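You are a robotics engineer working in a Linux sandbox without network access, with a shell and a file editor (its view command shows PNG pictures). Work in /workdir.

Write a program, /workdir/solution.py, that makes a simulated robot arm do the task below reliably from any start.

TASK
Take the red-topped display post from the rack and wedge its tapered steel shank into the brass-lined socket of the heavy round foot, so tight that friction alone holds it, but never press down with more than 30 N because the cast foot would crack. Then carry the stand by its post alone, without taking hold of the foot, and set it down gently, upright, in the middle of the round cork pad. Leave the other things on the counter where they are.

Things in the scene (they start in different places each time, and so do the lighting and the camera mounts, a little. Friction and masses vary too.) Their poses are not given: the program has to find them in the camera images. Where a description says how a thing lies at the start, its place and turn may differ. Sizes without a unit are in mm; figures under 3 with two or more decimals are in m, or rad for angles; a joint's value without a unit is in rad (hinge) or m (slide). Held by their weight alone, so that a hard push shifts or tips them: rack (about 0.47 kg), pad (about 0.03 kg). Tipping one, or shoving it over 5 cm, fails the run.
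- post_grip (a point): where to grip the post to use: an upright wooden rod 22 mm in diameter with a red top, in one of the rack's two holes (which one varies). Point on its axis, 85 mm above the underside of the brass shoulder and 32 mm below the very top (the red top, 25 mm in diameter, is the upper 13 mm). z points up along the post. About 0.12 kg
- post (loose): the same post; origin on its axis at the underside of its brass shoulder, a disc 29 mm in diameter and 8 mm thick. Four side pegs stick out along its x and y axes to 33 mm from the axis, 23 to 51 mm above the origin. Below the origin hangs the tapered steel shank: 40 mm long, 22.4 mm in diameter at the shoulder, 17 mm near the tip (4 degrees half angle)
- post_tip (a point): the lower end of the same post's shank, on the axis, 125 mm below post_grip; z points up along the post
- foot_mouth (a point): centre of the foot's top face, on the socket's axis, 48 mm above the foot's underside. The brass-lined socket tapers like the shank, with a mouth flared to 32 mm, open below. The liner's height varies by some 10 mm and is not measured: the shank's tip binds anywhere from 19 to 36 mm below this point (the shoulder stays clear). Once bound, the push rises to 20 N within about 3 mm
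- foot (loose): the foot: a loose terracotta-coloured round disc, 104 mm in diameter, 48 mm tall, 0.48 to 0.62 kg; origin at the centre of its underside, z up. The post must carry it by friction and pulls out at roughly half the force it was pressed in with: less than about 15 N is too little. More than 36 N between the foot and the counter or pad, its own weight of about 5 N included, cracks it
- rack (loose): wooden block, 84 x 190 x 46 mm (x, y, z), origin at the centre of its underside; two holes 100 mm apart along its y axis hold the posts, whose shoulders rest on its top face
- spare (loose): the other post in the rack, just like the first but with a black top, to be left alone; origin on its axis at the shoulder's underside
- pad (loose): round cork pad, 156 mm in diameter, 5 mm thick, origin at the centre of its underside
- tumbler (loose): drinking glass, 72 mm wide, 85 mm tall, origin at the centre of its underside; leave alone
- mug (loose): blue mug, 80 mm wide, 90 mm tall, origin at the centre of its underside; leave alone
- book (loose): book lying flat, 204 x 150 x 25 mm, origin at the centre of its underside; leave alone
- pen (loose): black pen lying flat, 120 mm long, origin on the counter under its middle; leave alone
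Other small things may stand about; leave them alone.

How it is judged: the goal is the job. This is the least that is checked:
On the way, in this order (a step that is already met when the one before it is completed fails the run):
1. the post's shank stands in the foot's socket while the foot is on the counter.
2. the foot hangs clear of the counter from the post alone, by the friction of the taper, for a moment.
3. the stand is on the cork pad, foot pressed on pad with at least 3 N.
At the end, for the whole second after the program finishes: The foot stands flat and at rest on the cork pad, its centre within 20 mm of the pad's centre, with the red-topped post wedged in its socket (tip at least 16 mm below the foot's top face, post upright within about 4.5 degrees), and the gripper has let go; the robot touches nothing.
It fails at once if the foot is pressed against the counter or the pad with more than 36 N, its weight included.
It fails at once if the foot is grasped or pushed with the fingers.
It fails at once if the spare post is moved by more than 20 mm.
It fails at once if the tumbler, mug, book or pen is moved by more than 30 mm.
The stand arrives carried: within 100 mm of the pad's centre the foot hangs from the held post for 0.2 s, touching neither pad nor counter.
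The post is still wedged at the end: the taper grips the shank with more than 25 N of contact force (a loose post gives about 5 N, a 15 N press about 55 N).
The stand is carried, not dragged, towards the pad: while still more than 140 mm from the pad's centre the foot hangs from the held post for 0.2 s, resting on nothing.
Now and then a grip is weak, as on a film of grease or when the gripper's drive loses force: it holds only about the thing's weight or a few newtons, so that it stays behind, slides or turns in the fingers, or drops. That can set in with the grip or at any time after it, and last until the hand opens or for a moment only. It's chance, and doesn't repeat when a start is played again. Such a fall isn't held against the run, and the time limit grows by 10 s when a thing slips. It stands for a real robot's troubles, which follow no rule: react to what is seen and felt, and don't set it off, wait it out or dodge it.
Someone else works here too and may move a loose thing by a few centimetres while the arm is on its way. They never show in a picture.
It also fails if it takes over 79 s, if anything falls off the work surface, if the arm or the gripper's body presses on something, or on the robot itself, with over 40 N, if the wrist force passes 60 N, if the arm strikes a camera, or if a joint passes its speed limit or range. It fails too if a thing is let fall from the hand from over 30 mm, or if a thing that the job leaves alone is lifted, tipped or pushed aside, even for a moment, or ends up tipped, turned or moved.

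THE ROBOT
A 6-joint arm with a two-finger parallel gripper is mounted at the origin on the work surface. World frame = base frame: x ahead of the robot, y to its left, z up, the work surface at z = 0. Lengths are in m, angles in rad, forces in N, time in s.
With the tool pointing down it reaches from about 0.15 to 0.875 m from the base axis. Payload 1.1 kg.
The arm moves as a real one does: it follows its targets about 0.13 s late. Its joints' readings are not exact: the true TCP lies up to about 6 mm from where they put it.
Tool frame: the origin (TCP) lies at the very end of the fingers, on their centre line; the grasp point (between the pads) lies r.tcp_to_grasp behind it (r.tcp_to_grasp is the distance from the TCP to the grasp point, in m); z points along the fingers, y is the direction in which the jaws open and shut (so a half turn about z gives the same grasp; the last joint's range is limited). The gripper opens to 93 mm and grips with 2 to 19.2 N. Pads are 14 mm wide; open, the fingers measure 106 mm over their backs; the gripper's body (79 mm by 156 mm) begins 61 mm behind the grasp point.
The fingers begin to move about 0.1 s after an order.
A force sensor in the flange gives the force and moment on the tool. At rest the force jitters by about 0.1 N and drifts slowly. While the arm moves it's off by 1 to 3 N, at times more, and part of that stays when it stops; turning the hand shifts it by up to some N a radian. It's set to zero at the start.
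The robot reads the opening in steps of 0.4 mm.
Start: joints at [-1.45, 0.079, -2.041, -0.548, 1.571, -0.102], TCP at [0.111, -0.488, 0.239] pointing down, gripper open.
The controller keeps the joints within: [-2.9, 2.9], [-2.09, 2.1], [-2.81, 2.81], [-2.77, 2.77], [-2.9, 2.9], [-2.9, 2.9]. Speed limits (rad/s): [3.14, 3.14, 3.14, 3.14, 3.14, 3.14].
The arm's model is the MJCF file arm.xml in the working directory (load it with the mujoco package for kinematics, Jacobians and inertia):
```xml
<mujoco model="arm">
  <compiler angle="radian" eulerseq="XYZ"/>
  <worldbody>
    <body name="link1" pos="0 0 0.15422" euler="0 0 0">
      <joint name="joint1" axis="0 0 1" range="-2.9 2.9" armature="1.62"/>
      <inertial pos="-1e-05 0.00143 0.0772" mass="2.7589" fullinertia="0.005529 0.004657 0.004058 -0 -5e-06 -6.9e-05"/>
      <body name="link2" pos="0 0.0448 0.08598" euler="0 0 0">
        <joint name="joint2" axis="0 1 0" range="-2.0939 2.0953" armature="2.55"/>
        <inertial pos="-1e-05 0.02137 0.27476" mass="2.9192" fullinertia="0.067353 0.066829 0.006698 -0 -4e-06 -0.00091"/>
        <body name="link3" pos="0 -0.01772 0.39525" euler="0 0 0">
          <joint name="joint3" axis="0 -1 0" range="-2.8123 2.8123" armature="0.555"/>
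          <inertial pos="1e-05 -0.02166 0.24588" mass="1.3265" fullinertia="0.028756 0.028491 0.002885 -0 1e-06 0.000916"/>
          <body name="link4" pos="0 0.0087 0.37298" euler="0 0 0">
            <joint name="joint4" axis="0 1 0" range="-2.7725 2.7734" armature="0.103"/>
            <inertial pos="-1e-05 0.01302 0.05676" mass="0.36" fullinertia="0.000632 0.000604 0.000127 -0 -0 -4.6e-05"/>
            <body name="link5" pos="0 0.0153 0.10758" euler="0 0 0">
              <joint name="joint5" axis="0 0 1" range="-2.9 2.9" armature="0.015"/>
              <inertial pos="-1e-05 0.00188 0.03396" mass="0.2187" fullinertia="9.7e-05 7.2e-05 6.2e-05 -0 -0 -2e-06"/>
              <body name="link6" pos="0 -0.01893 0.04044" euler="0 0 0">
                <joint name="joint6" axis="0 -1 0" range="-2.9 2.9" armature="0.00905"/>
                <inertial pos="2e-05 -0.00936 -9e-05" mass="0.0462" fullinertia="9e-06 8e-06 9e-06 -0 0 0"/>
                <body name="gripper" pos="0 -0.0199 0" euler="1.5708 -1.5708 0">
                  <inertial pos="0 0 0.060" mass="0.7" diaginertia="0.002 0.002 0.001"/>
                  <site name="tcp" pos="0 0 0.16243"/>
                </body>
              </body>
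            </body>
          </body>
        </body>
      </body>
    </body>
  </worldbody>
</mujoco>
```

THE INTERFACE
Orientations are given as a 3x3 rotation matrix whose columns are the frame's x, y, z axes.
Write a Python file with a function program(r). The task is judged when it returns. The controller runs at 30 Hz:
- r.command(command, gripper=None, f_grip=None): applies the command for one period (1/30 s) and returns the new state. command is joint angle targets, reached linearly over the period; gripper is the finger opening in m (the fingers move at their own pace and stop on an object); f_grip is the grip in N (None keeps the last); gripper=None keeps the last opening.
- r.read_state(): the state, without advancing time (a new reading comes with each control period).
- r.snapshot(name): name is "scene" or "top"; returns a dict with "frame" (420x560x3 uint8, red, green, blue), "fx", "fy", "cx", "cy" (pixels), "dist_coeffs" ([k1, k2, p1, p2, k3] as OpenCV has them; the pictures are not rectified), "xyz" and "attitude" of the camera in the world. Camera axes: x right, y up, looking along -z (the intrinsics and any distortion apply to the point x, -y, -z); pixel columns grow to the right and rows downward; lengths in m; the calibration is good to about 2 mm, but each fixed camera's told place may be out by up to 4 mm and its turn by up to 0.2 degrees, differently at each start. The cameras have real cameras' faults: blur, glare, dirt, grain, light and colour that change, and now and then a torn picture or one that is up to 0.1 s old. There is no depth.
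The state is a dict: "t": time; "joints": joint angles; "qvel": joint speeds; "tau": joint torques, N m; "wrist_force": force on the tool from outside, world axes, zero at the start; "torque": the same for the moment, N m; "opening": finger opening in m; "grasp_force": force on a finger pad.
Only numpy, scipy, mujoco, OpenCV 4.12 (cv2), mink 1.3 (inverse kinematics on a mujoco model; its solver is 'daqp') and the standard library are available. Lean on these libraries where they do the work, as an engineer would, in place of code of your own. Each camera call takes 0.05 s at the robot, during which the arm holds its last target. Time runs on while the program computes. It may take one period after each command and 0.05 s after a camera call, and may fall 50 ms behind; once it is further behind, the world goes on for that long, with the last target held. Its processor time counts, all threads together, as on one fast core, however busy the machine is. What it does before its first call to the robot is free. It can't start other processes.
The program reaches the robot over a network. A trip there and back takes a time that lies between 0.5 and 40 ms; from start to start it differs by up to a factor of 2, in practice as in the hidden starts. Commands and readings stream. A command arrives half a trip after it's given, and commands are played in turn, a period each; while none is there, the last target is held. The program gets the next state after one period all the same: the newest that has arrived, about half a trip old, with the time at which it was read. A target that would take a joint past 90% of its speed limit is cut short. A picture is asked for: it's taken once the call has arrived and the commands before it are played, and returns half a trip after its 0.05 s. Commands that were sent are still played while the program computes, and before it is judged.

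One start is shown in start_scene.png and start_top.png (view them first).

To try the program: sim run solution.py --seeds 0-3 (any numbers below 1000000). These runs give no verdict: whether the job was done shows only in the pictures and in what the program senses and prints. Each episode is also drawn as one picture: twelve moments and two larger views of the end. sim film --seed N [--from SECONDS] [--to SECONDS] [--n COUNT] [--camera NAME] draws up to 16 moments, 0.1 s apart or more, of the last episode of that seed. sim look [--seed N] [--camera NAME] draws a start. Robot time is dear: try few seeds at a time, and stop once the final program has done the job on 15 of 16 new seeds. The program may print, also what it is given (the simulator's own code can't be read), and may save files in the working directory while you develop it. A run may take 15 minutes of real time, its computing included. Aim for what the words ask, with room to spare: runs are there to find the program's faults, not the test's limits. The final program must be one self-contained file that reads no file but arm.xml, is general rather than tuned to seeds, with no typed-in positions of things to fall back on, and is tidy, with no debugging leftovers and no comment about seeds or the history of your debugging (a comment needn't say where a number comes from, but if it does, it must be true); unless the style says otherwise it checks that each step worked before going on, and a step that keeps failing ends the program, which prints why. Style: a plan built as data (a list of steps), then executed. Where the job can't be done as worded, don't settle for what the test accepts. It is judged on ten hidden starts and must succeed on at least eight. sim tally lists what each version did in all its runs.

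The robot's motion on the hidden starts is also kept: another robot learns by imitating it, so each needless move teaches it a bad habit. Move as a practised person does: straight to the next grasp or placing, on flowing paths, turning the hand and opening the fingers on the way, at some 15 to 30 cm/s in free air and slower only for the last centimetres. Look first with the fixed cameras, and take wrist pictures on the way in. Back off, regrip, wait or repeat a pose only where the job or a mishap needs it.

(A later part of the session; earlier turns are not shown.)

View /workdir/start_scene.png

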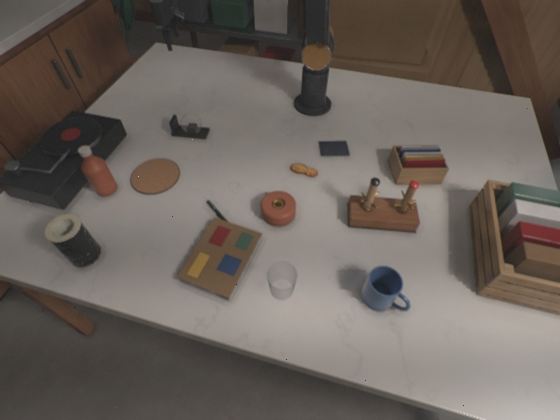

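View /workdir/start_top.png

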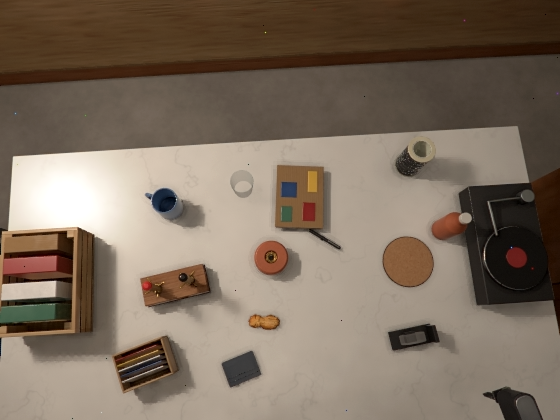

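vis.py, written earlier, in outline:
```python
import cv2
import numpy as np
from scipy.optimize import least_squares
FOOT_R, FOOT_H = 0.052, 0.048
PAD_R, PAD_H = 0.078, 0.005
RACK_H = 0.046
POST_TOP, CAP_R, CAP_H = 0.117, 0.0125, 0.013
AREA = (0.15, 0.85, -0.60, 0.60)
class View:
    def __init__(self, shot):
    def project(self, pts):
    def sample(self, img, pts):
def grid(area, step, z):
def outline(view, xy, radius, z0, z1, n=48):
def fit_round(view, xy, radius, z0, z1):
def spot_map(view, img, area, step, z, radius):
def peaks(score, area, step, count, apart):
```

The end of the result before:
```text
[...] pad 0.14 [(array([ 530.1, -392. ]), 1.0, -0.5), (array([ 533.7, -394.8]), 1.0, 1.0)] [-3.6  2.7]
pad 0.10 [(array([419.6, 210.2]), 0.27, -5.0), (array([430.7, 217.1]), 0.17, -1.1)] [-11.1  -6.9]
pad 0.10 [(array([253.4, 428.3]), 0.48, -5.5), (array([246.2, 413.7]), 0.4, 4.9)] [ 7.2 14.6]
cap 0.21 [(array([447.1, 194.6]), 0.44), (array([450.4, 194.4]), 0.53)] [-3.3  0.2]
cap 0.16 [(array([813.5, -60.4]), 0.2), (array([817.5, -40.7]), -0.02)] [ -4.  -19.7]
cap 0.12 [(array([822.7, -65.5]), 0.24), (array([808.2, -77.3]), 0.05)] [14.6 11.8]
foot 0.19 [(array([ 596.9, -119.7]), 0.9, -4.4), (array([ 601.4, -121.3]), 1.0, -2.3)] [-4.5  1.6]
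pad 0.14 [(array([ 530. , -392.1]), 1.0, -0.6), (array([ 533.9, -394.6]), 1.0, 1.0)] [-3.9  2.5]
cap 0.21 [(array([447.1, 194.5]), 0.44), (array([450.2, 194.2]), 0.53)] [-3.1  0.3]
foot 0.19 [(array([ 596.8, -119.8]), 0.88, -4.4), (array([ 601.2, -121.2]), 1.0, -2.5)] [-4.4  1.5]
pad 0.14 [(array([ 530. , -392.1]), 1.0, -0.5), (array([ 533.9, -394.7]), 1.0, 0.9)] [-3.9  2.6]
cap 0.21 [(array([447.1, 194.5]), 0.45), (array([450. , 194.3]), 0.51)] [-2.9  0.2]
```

```bash
cd /workdir; cat > rec.py <<'E'

import pickle as _pk, time as _tm, traceback as _tb, builtins as _bi
class _Rec:
    def __init__(s,r): s.r=r; s.log=[]; s.shots=[]; s.tcp_to_grasp=r.tcp_to_grasp; s.msgs=[]; s.t=0
    def command(s,q,gripper=None,f_grip=None):
        st=s.r.command(q,gripper=gripper,f_grip=f_grip); s.t=st['t']; s.log.append((np.array(q),gripper,f_grip,st)); return st
    def read_state(s): return s.r.read_state()
    def snapshot(s,n):
        x=s.r.snapshot(n); s.shots.append((n,x,s.r.read_state())); return x
_prog=program
def program(r):
    w=_Rec(r)
    def pr(*a):
        _bi.print('[%.2f]'%w.t,*a)
    globals()['print']=pr
    try: _prog(w)
    except Exception: _bi.print(_tb.format_exc())
    key='%d'%(abs(w.shots[0][1]['xyz'][0]*1e7)%100000)
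    _bi.print('log',key)
    _pk.dump((w.log,w.shots),open('data/r%s.pkl'%key,'wb'))
E
cat > exp1.py <<'E'
import mujoco, mink
DT=1/30
def down(yaw):
    c,s=np.cos(yaw),np.sin(yaw)
    return np.array([[-s,c,0],[c,s,0],[0,0,-1.]])
class Arm:
    def __init__(s,r):
        s.r=r; s.m=mujoco.MjModel.from_xml_path('arm.xml'); s.cfg=mink.Configuration(s.m); s.d=mujoco.MjData(s.m)
        s.task=mink.FrameTask('tcp','site',1.0,1.0)
        s.st=r.read_state(); s.cfg.update(s.st['joints']); s.p,R=s.fk(s.st['joints']); s.yaw=np.arctan2(R[1,1],R[0,1])
    def fk(s,q):
        s.d.qpos[:]=q; mujoco.mj_kinematics(s.m,s.d); return s.d.site_xpos[0].copy(),s.d.site_xmat[0].reshape(3,3).copy()
    def go(s,p,yaw,**k):
        s.p,s.yaw=np.array(p),yaw
        s.task.set_target(mink.SE3.from_rotation_and_translation(mink.SO3.from_matrix(down(yaw)),s.p))
        for _ in range(2): s.cfg.integrate_inplace(mink.solve_ik(s.cfg,[s.task],1.0,'daqp',damping=1e-8),1.0)
        s.st=s.r.command(s.cfg.q.copy(),**k)
    def move(s,p,yaw,T,**k):
        p0,y0=s.p,s.yaw;n=int(T*30)
        for i in range(1,n+1):
            u=i/n;u=u**3*(10-15*u+6*u*u); s.go(p0+(p-p0)*u,y0+(yaw-y0)*u,**k)
    def wait(s,T,**k): s.move(s.p,s.yaw,T,**k)
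def program(r):
    a=Arm(r)
    vs=[View(r.snapshot(n)) for n in ('scene','top')]
    P={}
    for nm,R,H in (('foot',FOOT_R,FOOT_H),('pad',PAD_R,PAD_H)):
        sc=np.minimum(*[spot_map(v,np.clip(v.warm,0,0.25),AREA,0.004,H,R) for v in vs])
        xy,s=next(peaks(sc,AREA,0.004,1,0.05))
        P[nm]=np.mean([fit_round(v,xy,R,0,H)[0] for v in vs],0)
    sc=np.minimum(*[cv2.dilate(spot_map(v,v.red,AREA,0.003,0.158,CAP_R),np.ones((3,3))) for v in vs])
    xy,s=next(peaks(sc,AREA,0.003,1,0.05))
    P['post']=np.mean([fit_cap(v,[*xy,0.158])[0] for v in vs],0)
    print(P,a.yaw)
    def snap():
        a.wait(0.3)
        for n in ('scene','top'): r.snapshot(n)
    X=lambda n,z:np.array([*P[n],z])
    a.move(X('post',0.18),-np.pi/2,3.5,gripper=0.06);snap()
    a.move(X('post',0.1195),-np.pi/2,1);snap()
    a.move(X('post',0.18),-np.pi/2,1)
    a.move(X('post',0.18),0,1.5);snap()
    a.move(X('post',0.1195),0,1);snap()
    a.wait(1,gripper=0,f_grip=19.2);snap()
    a.move(X('post',0.185),0,1);snap()
    a.move(X('foot',0.175),0,1.5);snap()
    f0=a.st['wrist_force'].copy()
    for i in range(300):
        f=a.st['wrist_force']-f0
        if f[2]>22 or a.p[2]<0.11: break
        v=min(0.012,0.0004*(25-f[2]))
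        a.go(a.p+[0.002*DT*f[0]*(abs(f[0])>1),0.002*DT*f[1]*(abs(f[1])>1),-v*DT],0)
    snap()
    z=a.p[2]
    a.move(a.p+[0,0,0.04],0,1.2);snap()
    a.move(X('pad',z+0.04),0,2);snap()
    for i in range(300):
        f=a.st['wrist_force']-f0
        if f[2]>1: break
        a.go(a.p+[0,0,-0.015*DT],0)
    a.wait(0.8,gripper=0.06)
    a.move(a.p+[0,0,0.07],0,1);snap()
E
cat vis.py exp1.py rec.py > run.py; sim run run.py --seeds 1
```

```text
seed 1: ran (35.27 s, 0.35 s of it while the program computed)
  peaks (forces smoothed over 0.04 s; joint_speed as a share of its limit): {'wrist_N': 12.26, 'joint_speed': 0.62}
  printed:
    [0.00] {'foot': array([ 0.45935373, -0.031353  ]), 'pad': array([ 0.47400817, -0.23104282]), 'post': array([0.43620672, 0.38717619])} -2.918806184136911
    log 98615
seed 1 drawn, picture: /workdir/pics/film_5_1.png
1 run
```

View /workdir/pics/film_5_1.png

```bash
cd /workdir; cat > tools.py <<'E'
import pickle,glob,cv2,numpy as np,mujoco,sys
from vis import View
np.set_printoptions(precision=1,suppress=True,linewidth=200)
m=mujoco.MjModel.from_xml_path('arm.xml');d=mujoco.MjData(m)
def fk(q):
    d.qpos[:]=q; mujoco.mj_kinematics(m,d); return d.site_xpos[0].copy(),d.site_xmat[0].reshape(3,3).copy()
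def load(k): return pickle.load(open(f'data/r{k}.pkl','rb'))
def crop(s,st,h=45,z=5,dz=0.0):
    v=View(s);p,R=fk(st['joints']);u,w=v.project(p+[0,0,dz]);u0,w0=int(u)-h,int(w)-h
    f=cv2.copyMakeBorder(s['frame'],200,200,200,200,0)
    im=cv2.resize(f[w0+200:w0+200+2*h,u0+200:u0+200+2*h],None,fx=z,fy=z,interpolation=cv2.INTER_CUBIC)
    im=np.clip(im*(150/np.percentile(im,80)),0,255).astype(np.uint8)
    for sg in (-1,0,1):
        c=(v.project(p+sg*R[:,1]*st['opening']/2)-[u0,w0]+0.5)*z
        cv2.circle(im,(int(c[0]),int(c[1])),2,(0,255,0),-1)
    cv2.putText(im,'%.1f'%st['t'],(5,20),0,0.7,(255,255,0),2)
    return im
def sheet(ims,n):
    while len(ims)%n: ims.append(ims[0]*0)
    cv2.imwrite('v.png',np.vstack([np.hstack(ims[i:i+n]) for i in range(0,len(ims),n)])[:,:,::-1])
def trace(log,t0,t1,step=3):
    for q,g,f,st in log[::step]:
        if t0<=st['t']<=t1: print('%.2f'%st['t'],fk(q)[0]*1000,fk(st['joints'])[0]*1000,st['wrist_force'],st['torque']*100,'%.1f %.1f'%(st['opening']*1000,st['grasp_force']))
E
python -c "
from tools import *
log,sh=load(98615)
sheet([crop(s,st) for n,s,st in sh[2:18]],4)
trace(log,0,40,6)"
```

View /workdir/v.png

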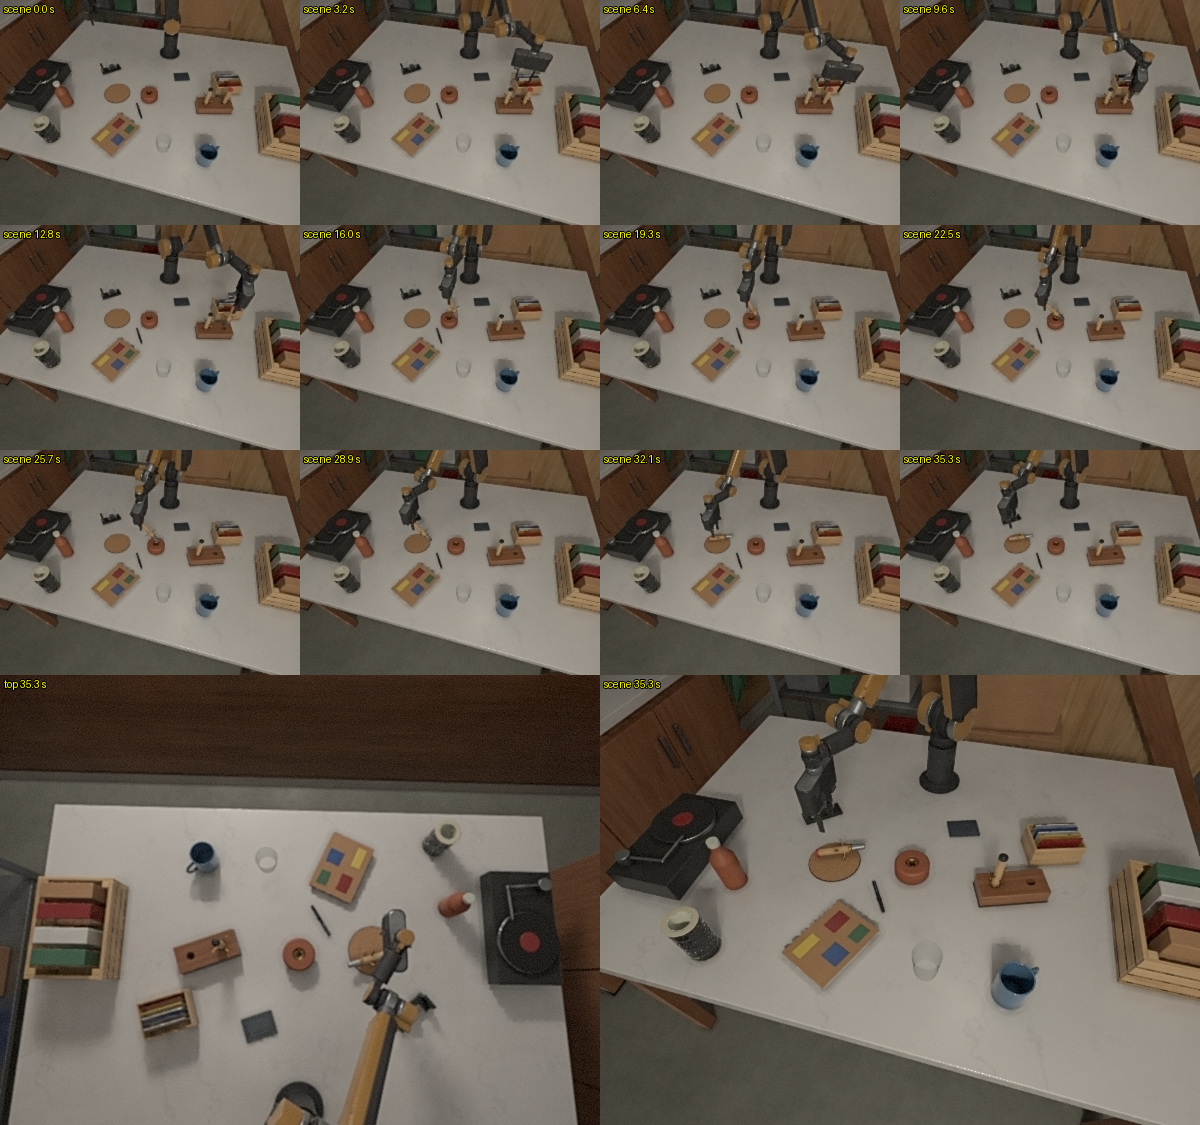

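```text
0.31 [ 110.4 -487.   237.6] [ 110.4 -487.   237.6] [ 0.   0.2 -0. ] [0.1 0.1 0.7] 93.1 0.0
0.51 [ 111.3 -484.7  237.4] [ 110.4 -486.9  237.2] [-0.1  0.6  0.7] [-0.9  0.5 -0.2] 76.8 0.0
0.71 [ 115.5 -473.3  236.7] [ 111.6 -482.8  236.7] [-0.4 -0.3 -1.1] [-0.7 -0.5 -0.8] 60.2 0.0
0.91 [ 124.9 -448.3  235. ] [ 117.1 -468.5  236.1] [-0.   0.9 -0.5] [-2.1  0.1  1.4] 60.2 0.0
1.11 [ 140.2 -407.1  232.3] [ 127.9 -440.   234.3] [-0.8  0.4 -0.7] [-2.   0.7  1.3] 60.2 0.0
1.31 [ 161.5 -349.9  228.5] [ 144.7 -395.7  231.6] [-0.3  1.   1.7] [-1.4  0.5  0.5] 60.2 0.0
1.51 [ 188.2 -278.2  223.8] [ 167.4 -335.5  227.9] [0.6 0.9 0.3] [-1.2 -0.6  1.5] 60.2 0.0
1.71 [ 219.2 -195.   218.3] [ 195.4 -261.4  223.2] [-0.   0.4 -1.1] [ 0.4 -0.5  2.7] 60.2 0.0
1.91 [ 253.  -104.4  212.4] [ 227.6 -177.   218. ] [2.5 3.  1.8] [-0.5 -1.2  4.6] 60.2 0.0
2.11 [287.8 -10.9 206.2] [261.9 -86.  212.4] [ 1.1  3.4 -0.2] [ 0.6 -1.8  6.3] 60.2 0.0
2.31 [321.9  80.5 200.2] [295.6   7.1 206.2] [4.  3.6 1.5] [ 3.6 -1.5  5.6] 60.2 0.0
2.51 [353.5 165.2 194.6] [328.4  97.2 200.4] [1.9 6.3 1.1] [ 4.2 -2.   7.8] 60.2 0.0
2.71 [381.  239.1 189.8] [358.6 179.9 194.8] [2.7 3.  0.8] [ 5.5 -2.7  9.2] 60.2 0.0
2.91 [403.3 298.9 185.8] [384.8 251.1 189.9] [ 1.8  5.1 -0.3] [ 6.3 -2.1  9.3] 60.2 0.0
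3.11 [419.6 342.7 182.9] [405.9 307.9 186.3] [ 2.9  5.  -0.5] [ 6.2 -2.9 10.9] 60.2 0.0
3.31 [429.9 370.4 181.1] [420.8 348.5 183.5] [ 1.4  7.6 -0.4] [ 6.3 -2.  11. ] 60.2 0.0
3.51 [434.9 383.7 180.2] [430.  373.2 181.7] [0.9 7.1 0.2] [ 6.1 -1.7 11.5] 60.2 0.0
3.71 [436.2 387.1 180. ] [434.8 384.4 180.5] [ 1.9  7.  -0.7] [ 6.  -0.6 11.6] 60.2 0.0
3.91 [436.2 387.2 180. ] [436.  386.8 180.2] [1.2 7.  0.1] [ 5.  -1.6 12.2] 60.2 0.0
4.29 [436.2 387.2 180. ] [436.2 387.1 180.1] [ 1.4  7.1 -0.2] [ 4.7 -1.3 11.8] 60.2 0.0
4.49 [436.2 387.2 174.8] [436.2 387.2 179.6] [ 1.4  6.8 -0.1] [ 4.2 -0.5 11.2] 60.2 0.0
4.69 [436.2 387.2 157.2] [436.9 387.7 172.4] [ 2.5  6.1 -0. ] [ 5.5 -2.5 12. ] 60.2 0.0
4.89 [436.2 387.2 135.3] [436.3 387.3 152.2] [2.  6.7 0.1] [ 4.2 -2.2 11.8] 60.2 0.0
5.09 [436.2 387.2 121.6] [436.1 387.1 131.2] [1.5 7.2 0.7] [ 4.5 -3.5 12.4] 60.2 0.0
5.29 [436.2 387.2 119.5] [436.1 387.1 120.6] [1.5 6.7 0.1] [ 4.6 -2.4 11.7] 60.2 0.0
5.49 [436.2 387.2 119.5] [436.3 387.3 119.8] [1.8 6.8 0.5] [ 4.6 -2.3 11.6] 60.2 0.0
5.88 [436.2 387.2 120.7] [436.2 387.2 119.7] [1.6 6.5 0.6] [ 3.7 -2.7 11.6] 60.2 0.0
6.08 [436.2 387.2 132.2] [435.2 386.4 120.1] [2.3 6.5 0.5] [ 4.9 -1.8 12.6] 60.2 0.0
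6.28 [436.2 387.2 153.5] [435.7 386.8 135.5] [ 1.7  6.9 -0.4] [ 5.7 -0.2 11.8] 60.2 0.0
6.47 [436.2 387.2 172.6] [436.3 387.3 158.3] [ 2.9  6.5 -1.3] [ 5.6 -1.3 12.3] 60.2 0.0
6.67 [436.2 387.2 179.8] [436.4 387.3 175.2] [1.3 6.5 0.1] [ 5.5 -0.7 11.9] 60.2 0.0
6.88 [436.2 387.2 180. ] [436.2 387.2 179.7] [ 2.2  7.4 -0.3] [ 5.7 -1.4 12.6] 60.2 0.0
7.08 [436.2 387.2 180. ] [436.1 387.1 179.7] [1.7 6.9 0.1] [ 5.1 -1.3 11.3] 60.2 0.0
7.28 [436.2 387.2 180. ] [436.1 387.1 179.7] [ 1.8  6.7 -0.8] [ 6.1 -1.5 12.7] 60.2 0.0
7.47 [436.2 387.2 180. ] [436.1 387.1 179.7] [0.6 8.7 1.2] [ 6.3 -0.8 14.5] 60.2 0.0
7.67 [436.2 387.2 180. ] [436.1 387.1 179.7] [-1.1  8.2 -0.3] [ 7.3  0.2 14.8] 60.2 0.0
7.88 [436.2 387.2 180. ] [436.1 387.1 179.7] [-3.4 10.6 -0.6] [ 7.2  1.  13.8] 60.2 0.0
8.07 [436.2 387.2 180. ] [436.1 387.1 179.7] [-5.6 11.   0.2] [ 7.5  2.5 13.9] 60.2 0.0
8.28 [436.2 387.2 180. ] [436.1 387.1 179.7] [-6.   9.5 -0.2] [ 6.6  2.5 14. ] 60.2 0.0
8.47 [436.2 387.2 180. ] [436.1 387.1 179.7] [-5.5  9.5 -0.4] [ 7.6  3.  13.3] 60.2 0.0
8.86 [436.2 387.2 178.8] [436.2 387.2 180.1] [-5.8  9.5 -0.3] [ 7.   3.8 14.5] 60.2 0.0
9.06 [436.2 387.2 167.3] [437.2 387.9 179.7] [-4.7  9.4  0.2] [ 7.9  1.7 12.6] 60.2 0.0
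9.26 [436.2 387.2 146. ] [436.6 387.5 163.9] [-5.2 10.2  0.8] [ 8.1  3.  13.7] 60.2 0.0
9.46 [436.2 387.2 126.9] [436.2 387.2 141.2] [-5.6 10.4 -0.4] [ 8.   2.4 12.1] 60.2 0.0
9.66 [436.2 387.2 119.7] [436.  387.  124.2] [-5.1  9.1  0.3] [ 8.6  2.4 12.1] 60.2 0.0
9.86 [436.2 387.2 119.5] [436.2 387.2 119.7] [-5.9  9.4  0.4] [ 7.6  2.2 13.8] 60.2 0.0
10.24 [436.2 387.2 119.5] [436.3 387.2 119.8] [-6.   9.3  0.2] [ 7.2  3.7 13.8] 60.2 0.0
10.44 [436.2 387.2 119.5] [436.2 387.2 119.6] [-5.8  9.3  0.5] [ 7.6  3.5 14.6] 44.0 0.0
10.64 [436.2 387.2 119.5] [436.2 387.2 119.4] [-5.8  9.5  0.5] [ 7.   5.7 13.2] 23.0 19.2
10.84 [436.2 387.2 119.5] [436.2 387.2 119.4] [-5.7  9.4  0.5] [ 7.2  5.1 13. ] 23.0 19.2
11.04 [436.2 387.2 119.5] [436.2 387.2 119.5] [-5.7  9.4  0.5] [ 7.   5.3 12. ] 23.0 19.2
11.24 [436.2 387.2 119.5] [436.2 387.2 119.5] [-5.7  9.7  0.3] [ 6.3  4.7 12.8] 23.0 19.2
11.44 [436.2 387.2 119.5] [436.2 387.2 119.5] [-5.5  9.4  0.5] [ 6.6  5.  12.5] 23.0 19.2
11.83 [436.2 387.2 120.8] [436.2 387.1 119.4] [-5.6  9.5  0.5] [ 7.2  5.3 12.5] 23.0 19.2
12.03 [436.2 387.2 133.2] [435.  386.2 120. ] [-4.4  9.1 -1.5] [ 8.2 -3.4 12.3] 23.0 19.2
12.23 [436.2 387.2 156.3] [435.5 386.6 136.5] [-5.9 10.8 -1.1] [ 8.7  1.9 13.4] 23.0 19.2
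12.43 [436.2 387.2 177. ] [436.2 387.2 161.3] [-5.5  8.5 -0.6] [ 8.3  2.8 14. ] 23.0 19.2
12.63 [436.2 387.2 184.8] [436.3 387.3 179.7] [-5.6  9.8 -0.2] [ 7.8  2.  13.2] 23.0 19.2
12.83 [436.2 387.2 185. ] [436.2 387.1 184.6] [-5.4  9.5 -1.6] [ 6.7  3.1 12.9] 23.0 19.2
13.22 [436.2 387.1 185. ] [436.1 387.1 184.7] [-5.2  9.3 -1.3] [ 7.3  2.5 13.4] 23.0 19.2
13.42 [436.9 374.9 184.7] [436.2 386.9 185.5] [-5.5  9.8 -1.2] [11.8  1.5 13. ] 23.0 19.2
13.62 [439.6 324.9 183.5] [437.  366.8 184.6] [-6.2 10.2 -1.5] [14.6  4.1 14.2] 23.0 19.2
13.82 [444.5 238.  181.4] [440.8 308.4 183.3] [-3.8  9.  -3.1] [26.4  4.6 11.5] 23.0 19.2
14.02 [450.2 134.7 179. ] [446.5 217.5 181.8] [-5.4  9.8 -1.7] [33.   6.5 13. ] 23.0 19.2
14.22 [455.2  43.2 176.8] [452.6 114.7 179.5] [-6.   8.3  0.5] [ 3.1  2.  13.1] 23.0 19.2
14.42 [458.4 -13.7 175.4] [456.9  29.6 177.5] [-5.9  9.  -2.4] [-2.4  1.7 12.9] 23.0 19.2
14.62 [459.3 -31.  175. ] [457.9 -18.7 176.4] [-5.5  9.8 -1.4] [-2.   3.7 14.3] 23.0 19.2
14.82 [459.4 -31.4 175. ] [458.9 -30.6 175.6] [-5.4  9.6 -1.2] [ 4.3  3.2 12.9] 23.0 19.2
15.20 [459.4 -31.4 174.7] [459.3 -31.  175. ] [-5.5  9.6 -1.2] [ 5.8  2.7 13.5] 23.0 19.2
15.40 [459.4 -31.4 172.6] [459.7 -31.3 174.6] [-5.2  9.8 -1. ] [ 5.8  2.8 13.3] 23.0 19.2
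15.60 [459.4 -31.4 170.6] [460.  -31.5 172.8] [-5.8  9.3 -1.3] [ 4.5  3.3 13.2] 23.0 19.2
15.80 [459.4 -31.4 168.6] [459.6 -31.4 170.4] [-5.5  9.8 -1.4] [ 5.4  3.  14.4] 23.0 19.2
16.00 [459.4 -31.4 166.6] [459.4 -31.4 168.2] [-5.7  9.1 -0.7] [ 6.1  1.6 14.3] 23.0 19.2
16.20 [459.4 -31.6 164.6] [459.4 -31.3 166.2] [-6.   9.5 -0.6] [ 5.8  3.1 12.4] 23.0 19.2
16.40 [459.4 -31.6 162.6] [459.4 -31.6 164.2] [-5.5  9.3 -0.8] [ 5.4  1.7 13.2] 23.0 19.2
16.60 [459.4 -31.6 160.6] [459.4 -31.6 162.2] [-5.5  9.8 -0.7] [ 6.2  3.2 13.7] 23.0 19.2
16.80 [459.4 -31.6 158.7] [459.4 -31.6 160.2] [-5.6  9.4 -0.6] [ 6.9  2.3 13. ] 23.0 19.2
17.00 [459.4 -31.6 156.7] [459.4 -31.6 158.2] [-5.7  9.5 -0.5] [ 5.4  2.3 13.8] 23.0 19.2
17.20 [459.4 -31.6 154.7] [459.4 -31.6 156.3] [-5.4 10.2 -1. ] [ 6.2  2.1 13.5] 23.0 19.2
17.40 [459.4 -31.6 152.7] [459.4 -31.6 154.3] [-5.2  9.3 -1. ] [ 5.8  2.6 13.2] 23.0 19.2
17.60 [459.2 -31.8 150.9] [460.3 -31.9 153.4] [-7.1  8.6  5.8] [-0.9 52.3 20. ] 23.0 19.1
17.80 [458.6 -32.6 149.5] [460.8 -32.7 152.8] [-7.5  8.4  8.5] [-10.7  56.   21.2] 23.0 19.1
18.00 [457.9 -33.4 148.3] [460.9 -33.9 152.3] [-7.4  7.4 10.3] [-20.4  54.6  20.6] 23.0 19.1
18.20 [457.3 -34.6 147.2] [460.8 -35.1 151.6] [-6.2  6.4 10.9] [-31.7  35.5  17.1] 23.0 19.1
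18.40 [457.2 -36.2 146.2] [460.7 -36.6 151. ] [-6.2  6.  11.5] [-39.1  34.4  18.5] 23.0 19.1
18.60 [456.8 -37.8 145.2] [460.6 -38.3 150. ] [-5.8  6.7  8.9] [-35.5   8.4  12.4] 23.0 19.2
18.80 [456.9 -39.1 143.8] [459.2 -39.3 147.6] [-4.5  7.3  5.9] [-21.6  -7.6  10.6] 23.0 19.2
19.00 [456.9 -40.4 142.5] [459.3 -40.6 146.2] [-4.9  7.   6.2] [-22.7  -3.6  11.4] 23.0 19.2
19.20 [456.9 -41.7 141. ] [459.  -41.8 144.5] [-5.2  7.2  5.9] [-18.6  -4.6  11.3] 23.0 19.2
19.40 [456.9 -43.  139.5] [458.6 -43.  142.7] [-4.2  6.9  4.8] [-18.8  -4.9  11.5] 23.0 19.2
19.60 [457.  -44.2 137.9] [457.5 -43.5 139.8] [-5.   7.6  4.4] [-12.3  -7.4  10.5] 23.0 19.2
19.80 [457.  -45.2 136.3] [457.1 -44.4 137.6] [-4.7  7.1  3.8] [-13.7  -5.7  11.5] 23.0 19.2
20.00 [457.  -46.3 134.7] [456.9 -45.5 135.9] [-5.1  7.8  3.5] [-13.3  -3.2  11.6] 23.0 19.2
20.20 [457.  -47.3 133. ] [456.9 -46.5 134.2] [-5.3  8.3  3.8] [-11.5  -0.7  13.2] 23.0 19.2
20.40 [457.  -48.1 131.4] [456.9 -47.4 132.6] [-5.3  7.9  2.8] [-12.4  -1.6  12.8] 23.0 19.2
20.60 [457.  -49.1 129.7] [456.9 -48.3 130.9] [-5.3  7.5  3.2] [-10.8   0.6  11.8] 23.0 19.2
20.80 [457.  -50.2 128. ] [456.9 -49.3 129.2] [-5.3  7.2  3.2] [-9.8  1.7 12.6] 23.0 19.2
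21.00 [457.  -51.3 126.3] [457.  -50.4 127.6] [-5.1  8.2  2.9] [-10.3   2.1  12.5] 23.0 19.2
21.20 [457.  -52.3 124.6] [457.  -51.5 125.9] [-4.7  8.   2.1] [-10.3   1.3  10.5] 23.0 19.2
21.40 [457.  -53.1 122.9] [457.  -52.4 124.2] [-5.4  7.9  2.8] [-8.3  2.  12.8] 23.0 19.2
21.60 [457.  -53.9 121.2] [457.  -53.2 122.5] [-5.3  7.8  2.6] [-7.9  0.7 12.2] 23.0 19.2
21.80 [457.  -54.8 119.5] [457.  -54.1 120.8] [-4.8  8.4  2.7] [-7.8  2.  12.4] 23.0 19.2
22.00 [457.  -55.6 117.8] [457.  -54.9 119.1] [-5.5  7.9  1.9] [-9.1  2.2 13. ] 23.0 19.2
22.20 [457.  -56.4 116. ] [457.  -55.8 117.4] [-5.3  7.9  2.3] [-8.   2.2 12.5] 23.0 19.2
22.40 [457.  -57.3 114.3] [457.  -56.6 115.6] [-5.4  8.5  2.3] [-7.3  1.1 12.9] 23.0 19.2
22.60 [457.  -58.  112.5] [457.  -57.4 113.9] [-5.4  8.8  2.7] [-5.6  1.8 13.9] 23.0 19.2
22.80 [457.  -58.8 110.8] [457.  -58.2 112.1] [-5.2  8.5  2.3] [-7.1  1.9 13.6] 23.0 19.2
23.00 [457.  -59.2 109.9] [457.  -58.9 110.4] [-5.5  8.5  2.5] [-5.7  2.  13.5] 23.0 19.2
23.20 [457.  -59.2 109.9] [457.  -59.2 109.9] [-5.4  9.   2.3] [-3.8  0.4 13.2] 23.0 19.2
23.58 [457.  -59.2 111.4] [457.  -59.2 109.9] [-5.6  9.1  2.1] [-3.1  1.1 13.1] 23.0 19.2
23.78 [457.  -59.2 118.3] [455.8 -58.8 110.8] [-4.4  9.5  0.3] [12.7 -7.   9.4] 23.0 19.2
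23.98 [457.  -59.2 129.9] [455.9 -58.8 119.4] [-4.9 11.  -0.7] [ 8.   2.2 13.3] 23.0 19.2
24.18 [457.  -59.2 141.5] [456.6 -59.1 132.2] [-5.4  9.5 -0.5] [ 1.8  2.1 13.3] 23.0 19.2
24.38 [457.  -59.2 148.5] [457.  -59.2 143.4] [-5.5  9.8 -1.9] [ 2.4  3.6 13.6] 23.0 19.2
24.58 [457.  -59.2 149.9] [457.  -59.2 149. ] [-4.9  9.8 -1.7] [ 1.9  3.3 12.5] 23.0 19.2
24.78 [457.  -59.2 149.9] [456.9 -59.1 149.7] [-5.1 10.  -1.5] [ 2.4  2.5 13.1] 23.0 19.2
25.17 [457.  -59.4 149.9] [457.  -59.2 149.8] [-5.1  9.7 -1.3] [ 2.6  2.6 13.1] 23.0 19.2
25.37 [457.5 -63.8 149.9] [457.1 -59.9 150. ] [-5.2 10.  -1.7] [ 2.6  3.2 12.9] 23.0 19.2
25.57 [458.8 -77.  149.9] [458.  -66.2 151.2] [-5.3 10.4 -1. ] [ 5.2  2.4 13.6] 23.0 19.2
25.77 [461.  -99.6 149.9] [459.4 -81.6 150.6] [-5.9 10.8 -1.8] [ 4.8  2.6 14. ] 23.0 19.2
25.97 [ 463.9 -129.1  149.9] [ 461.8 -106.   150.1] [-5.2 10.1 -0.7] [ 4.8  2.1 13.1] 23.0 19.2
26.17 [ 467.1 -161.1  149.9] [ 464.7 -136.3  150. ] [-4.6 10.5 -1.7] [ 4.6  2.2 12.6] 23.0 19.2
26.37 [ 470.  -190.6  149.9] [ 467.8 -167.9  149.9] [-6.1 10.  -1.7] [ 2.   3.2 13.9] 23.0 19.2
26.57 [ 472.2 -213.3  149.9] [ 470.6 -196.   149.9] [-5.4 10.3 -2.1] [ 1.6  2.1 13.1] 23.0 19.2
26.77 [ 473.6 -226.5  149.9] [ 472.6 -216.5  149.9] [-5.3  9.2  0.1] [ 2.2  1.6 13.2] 23.0 19.2
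26.97 [ 474.  -230.8  149.9] [ 473.7 -227.6  149.9] [-5.6  9.8 -1.3] [ 1.   2.7 13. ] 23.0 19.2
27.17 [ 474.  -231.   149.9] [ 474.  -230.7  149.9] [-5.2  9.4 -1. ] [ 2.2  3.1 13. ] 23.0 19.2
27.37 [ 474.  -231.   149.9] [ 474.  -230.9  150. ] [-5.3  9.6 -1.3] [ 3.1  2.9 12.4] 23.0 19.2
27.76 [ 474.  -231.   146.9] [ 474.1 -231.1  149.3] [-5.5  9.7 -0.9] [ 3.8  2.2 12.7] 23.0 19.2
27.96 [ 474.  -231.   143.9] [ 474.6 -231.4  146.9] [-5.3 10.1 -0.4] [ 4.5  2.4 12.9] 23.0 19.2
28.16 [ 474.  -231.   140.9] [ 474.2 -231.2  143.5] [-5.1 10.  -0.9] [ 3.9  2.9 12.9] 23.0 19.2
28.36 [ 474.  -231.   137.9] [ 474.1 -231.1  140.3] [-4.5  9.1 -0.8] [ 3.6  1.4 12.4] 23.0 19.2
28.56 [ 474.  -231.   134.9] [ 474.  -231.1  137.3] [-5.3  9.1 -0.8] [ 2.7  3.2 12.9] 23.0 19.2
28.76 [ 474.  -231.   131.9] [ 474.  -231.1  134.3] [-5.2  9.5 -0.9] [ 3.   2.5 12.6] 23.0 19.2
28.96 [ 474.  -231.   128.9] [ 474.  -231.1  131.3] [-4.9  9.5 -1. ] [ 2.2  2.3 12.3] 23.0 19.2
29.16 [ 474.  -231.   125.9] [ 474.  -231.1  128.3] [-5.  10.2 -1.1] [ 3.3  2.1 11.9] 23.0 19.2
29.36 [ 474.  -231.   122.9] [ 474.  -231.   125.3] [-5.3  9.4 -0.6] [ 4.1  1.8 14.2] 23.0 19.2
29.56 [ 474.  -231.   119.9] [ 474.  -231.1  122.3] [-4.4  9.9 -0.5] [ 4.   1.4 13.1] 23.0 19.2
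29.76 [ 474.  -231.   116.9] [ 474.  -231.1  119.3] [-5.7  9.3 -1. ] [ 3.5  2.6 13.1] 23.0 19.2
29.96 [ 474.  -231.   113.9] [ 474.  -231.   116.3] [-4.8  9.8 -0.9] [ 3.4  2.1 13.2] 23.0 19.2
30.16 [ 474.  -231.   110.9] [ 474.  -231.1  113.3] [-5.8  9.7 -0.7] [ 4.4  3.5 13.7] 23.0 19.2
30.36 [ 474.  -231.   107.9] [ 474.  -231.   110.3] [-4.9 10.1 -0.7] [ 5.4  2.7 12.7] 23.0 19.2
30.56 [ 474.  -231.   104.9] [ 474.  -231.   107.3] [-5.   9.9 -0.6] [ 3.3  2.1 13.3] 23.0 19.2
30.76 [ 474.  -231.   101.9] [ 474.  -231.1  104.3] [-5.5 10.  -1.1] [ 3.7  2.3 12.9] 23.0 19.2
30.96 [ 474.  -231.    98.9] [ 474.  -231.   101.3] [-4.9  9.4 -1. ] [ 4.6  2.  12.8] 23.0 19.2
31.16 [ 474.  -231.    95.9] [ 474.  -231.1   98.3] [-5.7  9.6 -1.1] [ 3.7  2.8 12.9] 23.0 19.2
31.36 [ 474.  -231.    92.9] [ 474.  -231.    95.3] [-5.4  9.2 -0.4] [ 2.3  2.2 12. ] 23.0 19.2
31.56 [ 474.  -231.    91.9] [ 474.  -231.    92.4] [-5.3  9.5 -0.4] [ 3.8  2.4 13.2] 23.0 19.2
31.76 [ 474.  -231.    91.9] [ 474.1 -231.1   92.2] [-5.7  9.9  0.6] [ 8.   2.9 14.3] 57.0 0.0
31.96 [ 474.  -231.    91.9] [ 474.1 -231.1   92.2] [-5.9  9.8  0.7] [ 8.   2.9 13.9] 59.8 0.0
32.16 [ 474.  -231.    91.9] [ 474.2 -231.1   92.2] [-6.1  9.6  0.6] [ 8.7  3.2 14. ] 60.2 0.0
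32.36 [ 474.  -231.    93.3] [ 474.1 -231.1   92. ] [-6.2  9.9  0.8] [ 8.4  2.4 14.5] 60.2 0.0
32.56 [ 474.  -231.   106.6] [ 473.  -230.4   93.3] [-5.2  9.3 -0.5] [ 7.1  2.4 12.1] 60.2 0.0
32.76 [ 474.  -231.   131.3] [ 473.4 -230.6  110.7] [-6.6 10.1  0.7] [ 6.5  1.7 13.6] 60.2 0.0
32.96 [ 474.  -231.   153.4] [ 473.8 -230.9  136.3] [-5.4  9.9  0.4] [ 6.8  2.2 12.7] 60.2 0.0
33.16 [ 474.  -231.   161.8] [ 474.1 -231.1  156.1] [-5.7 10.2  1.1] [ 8.5  2.8 12.6] 60.2 0.0
33.36 [ 474.  -231.   161.9] [ 473.9 -231.   161.5] [-5.4  9.4 -0.1] [ 6.2  3.  12.4] 60.2 0.0
```

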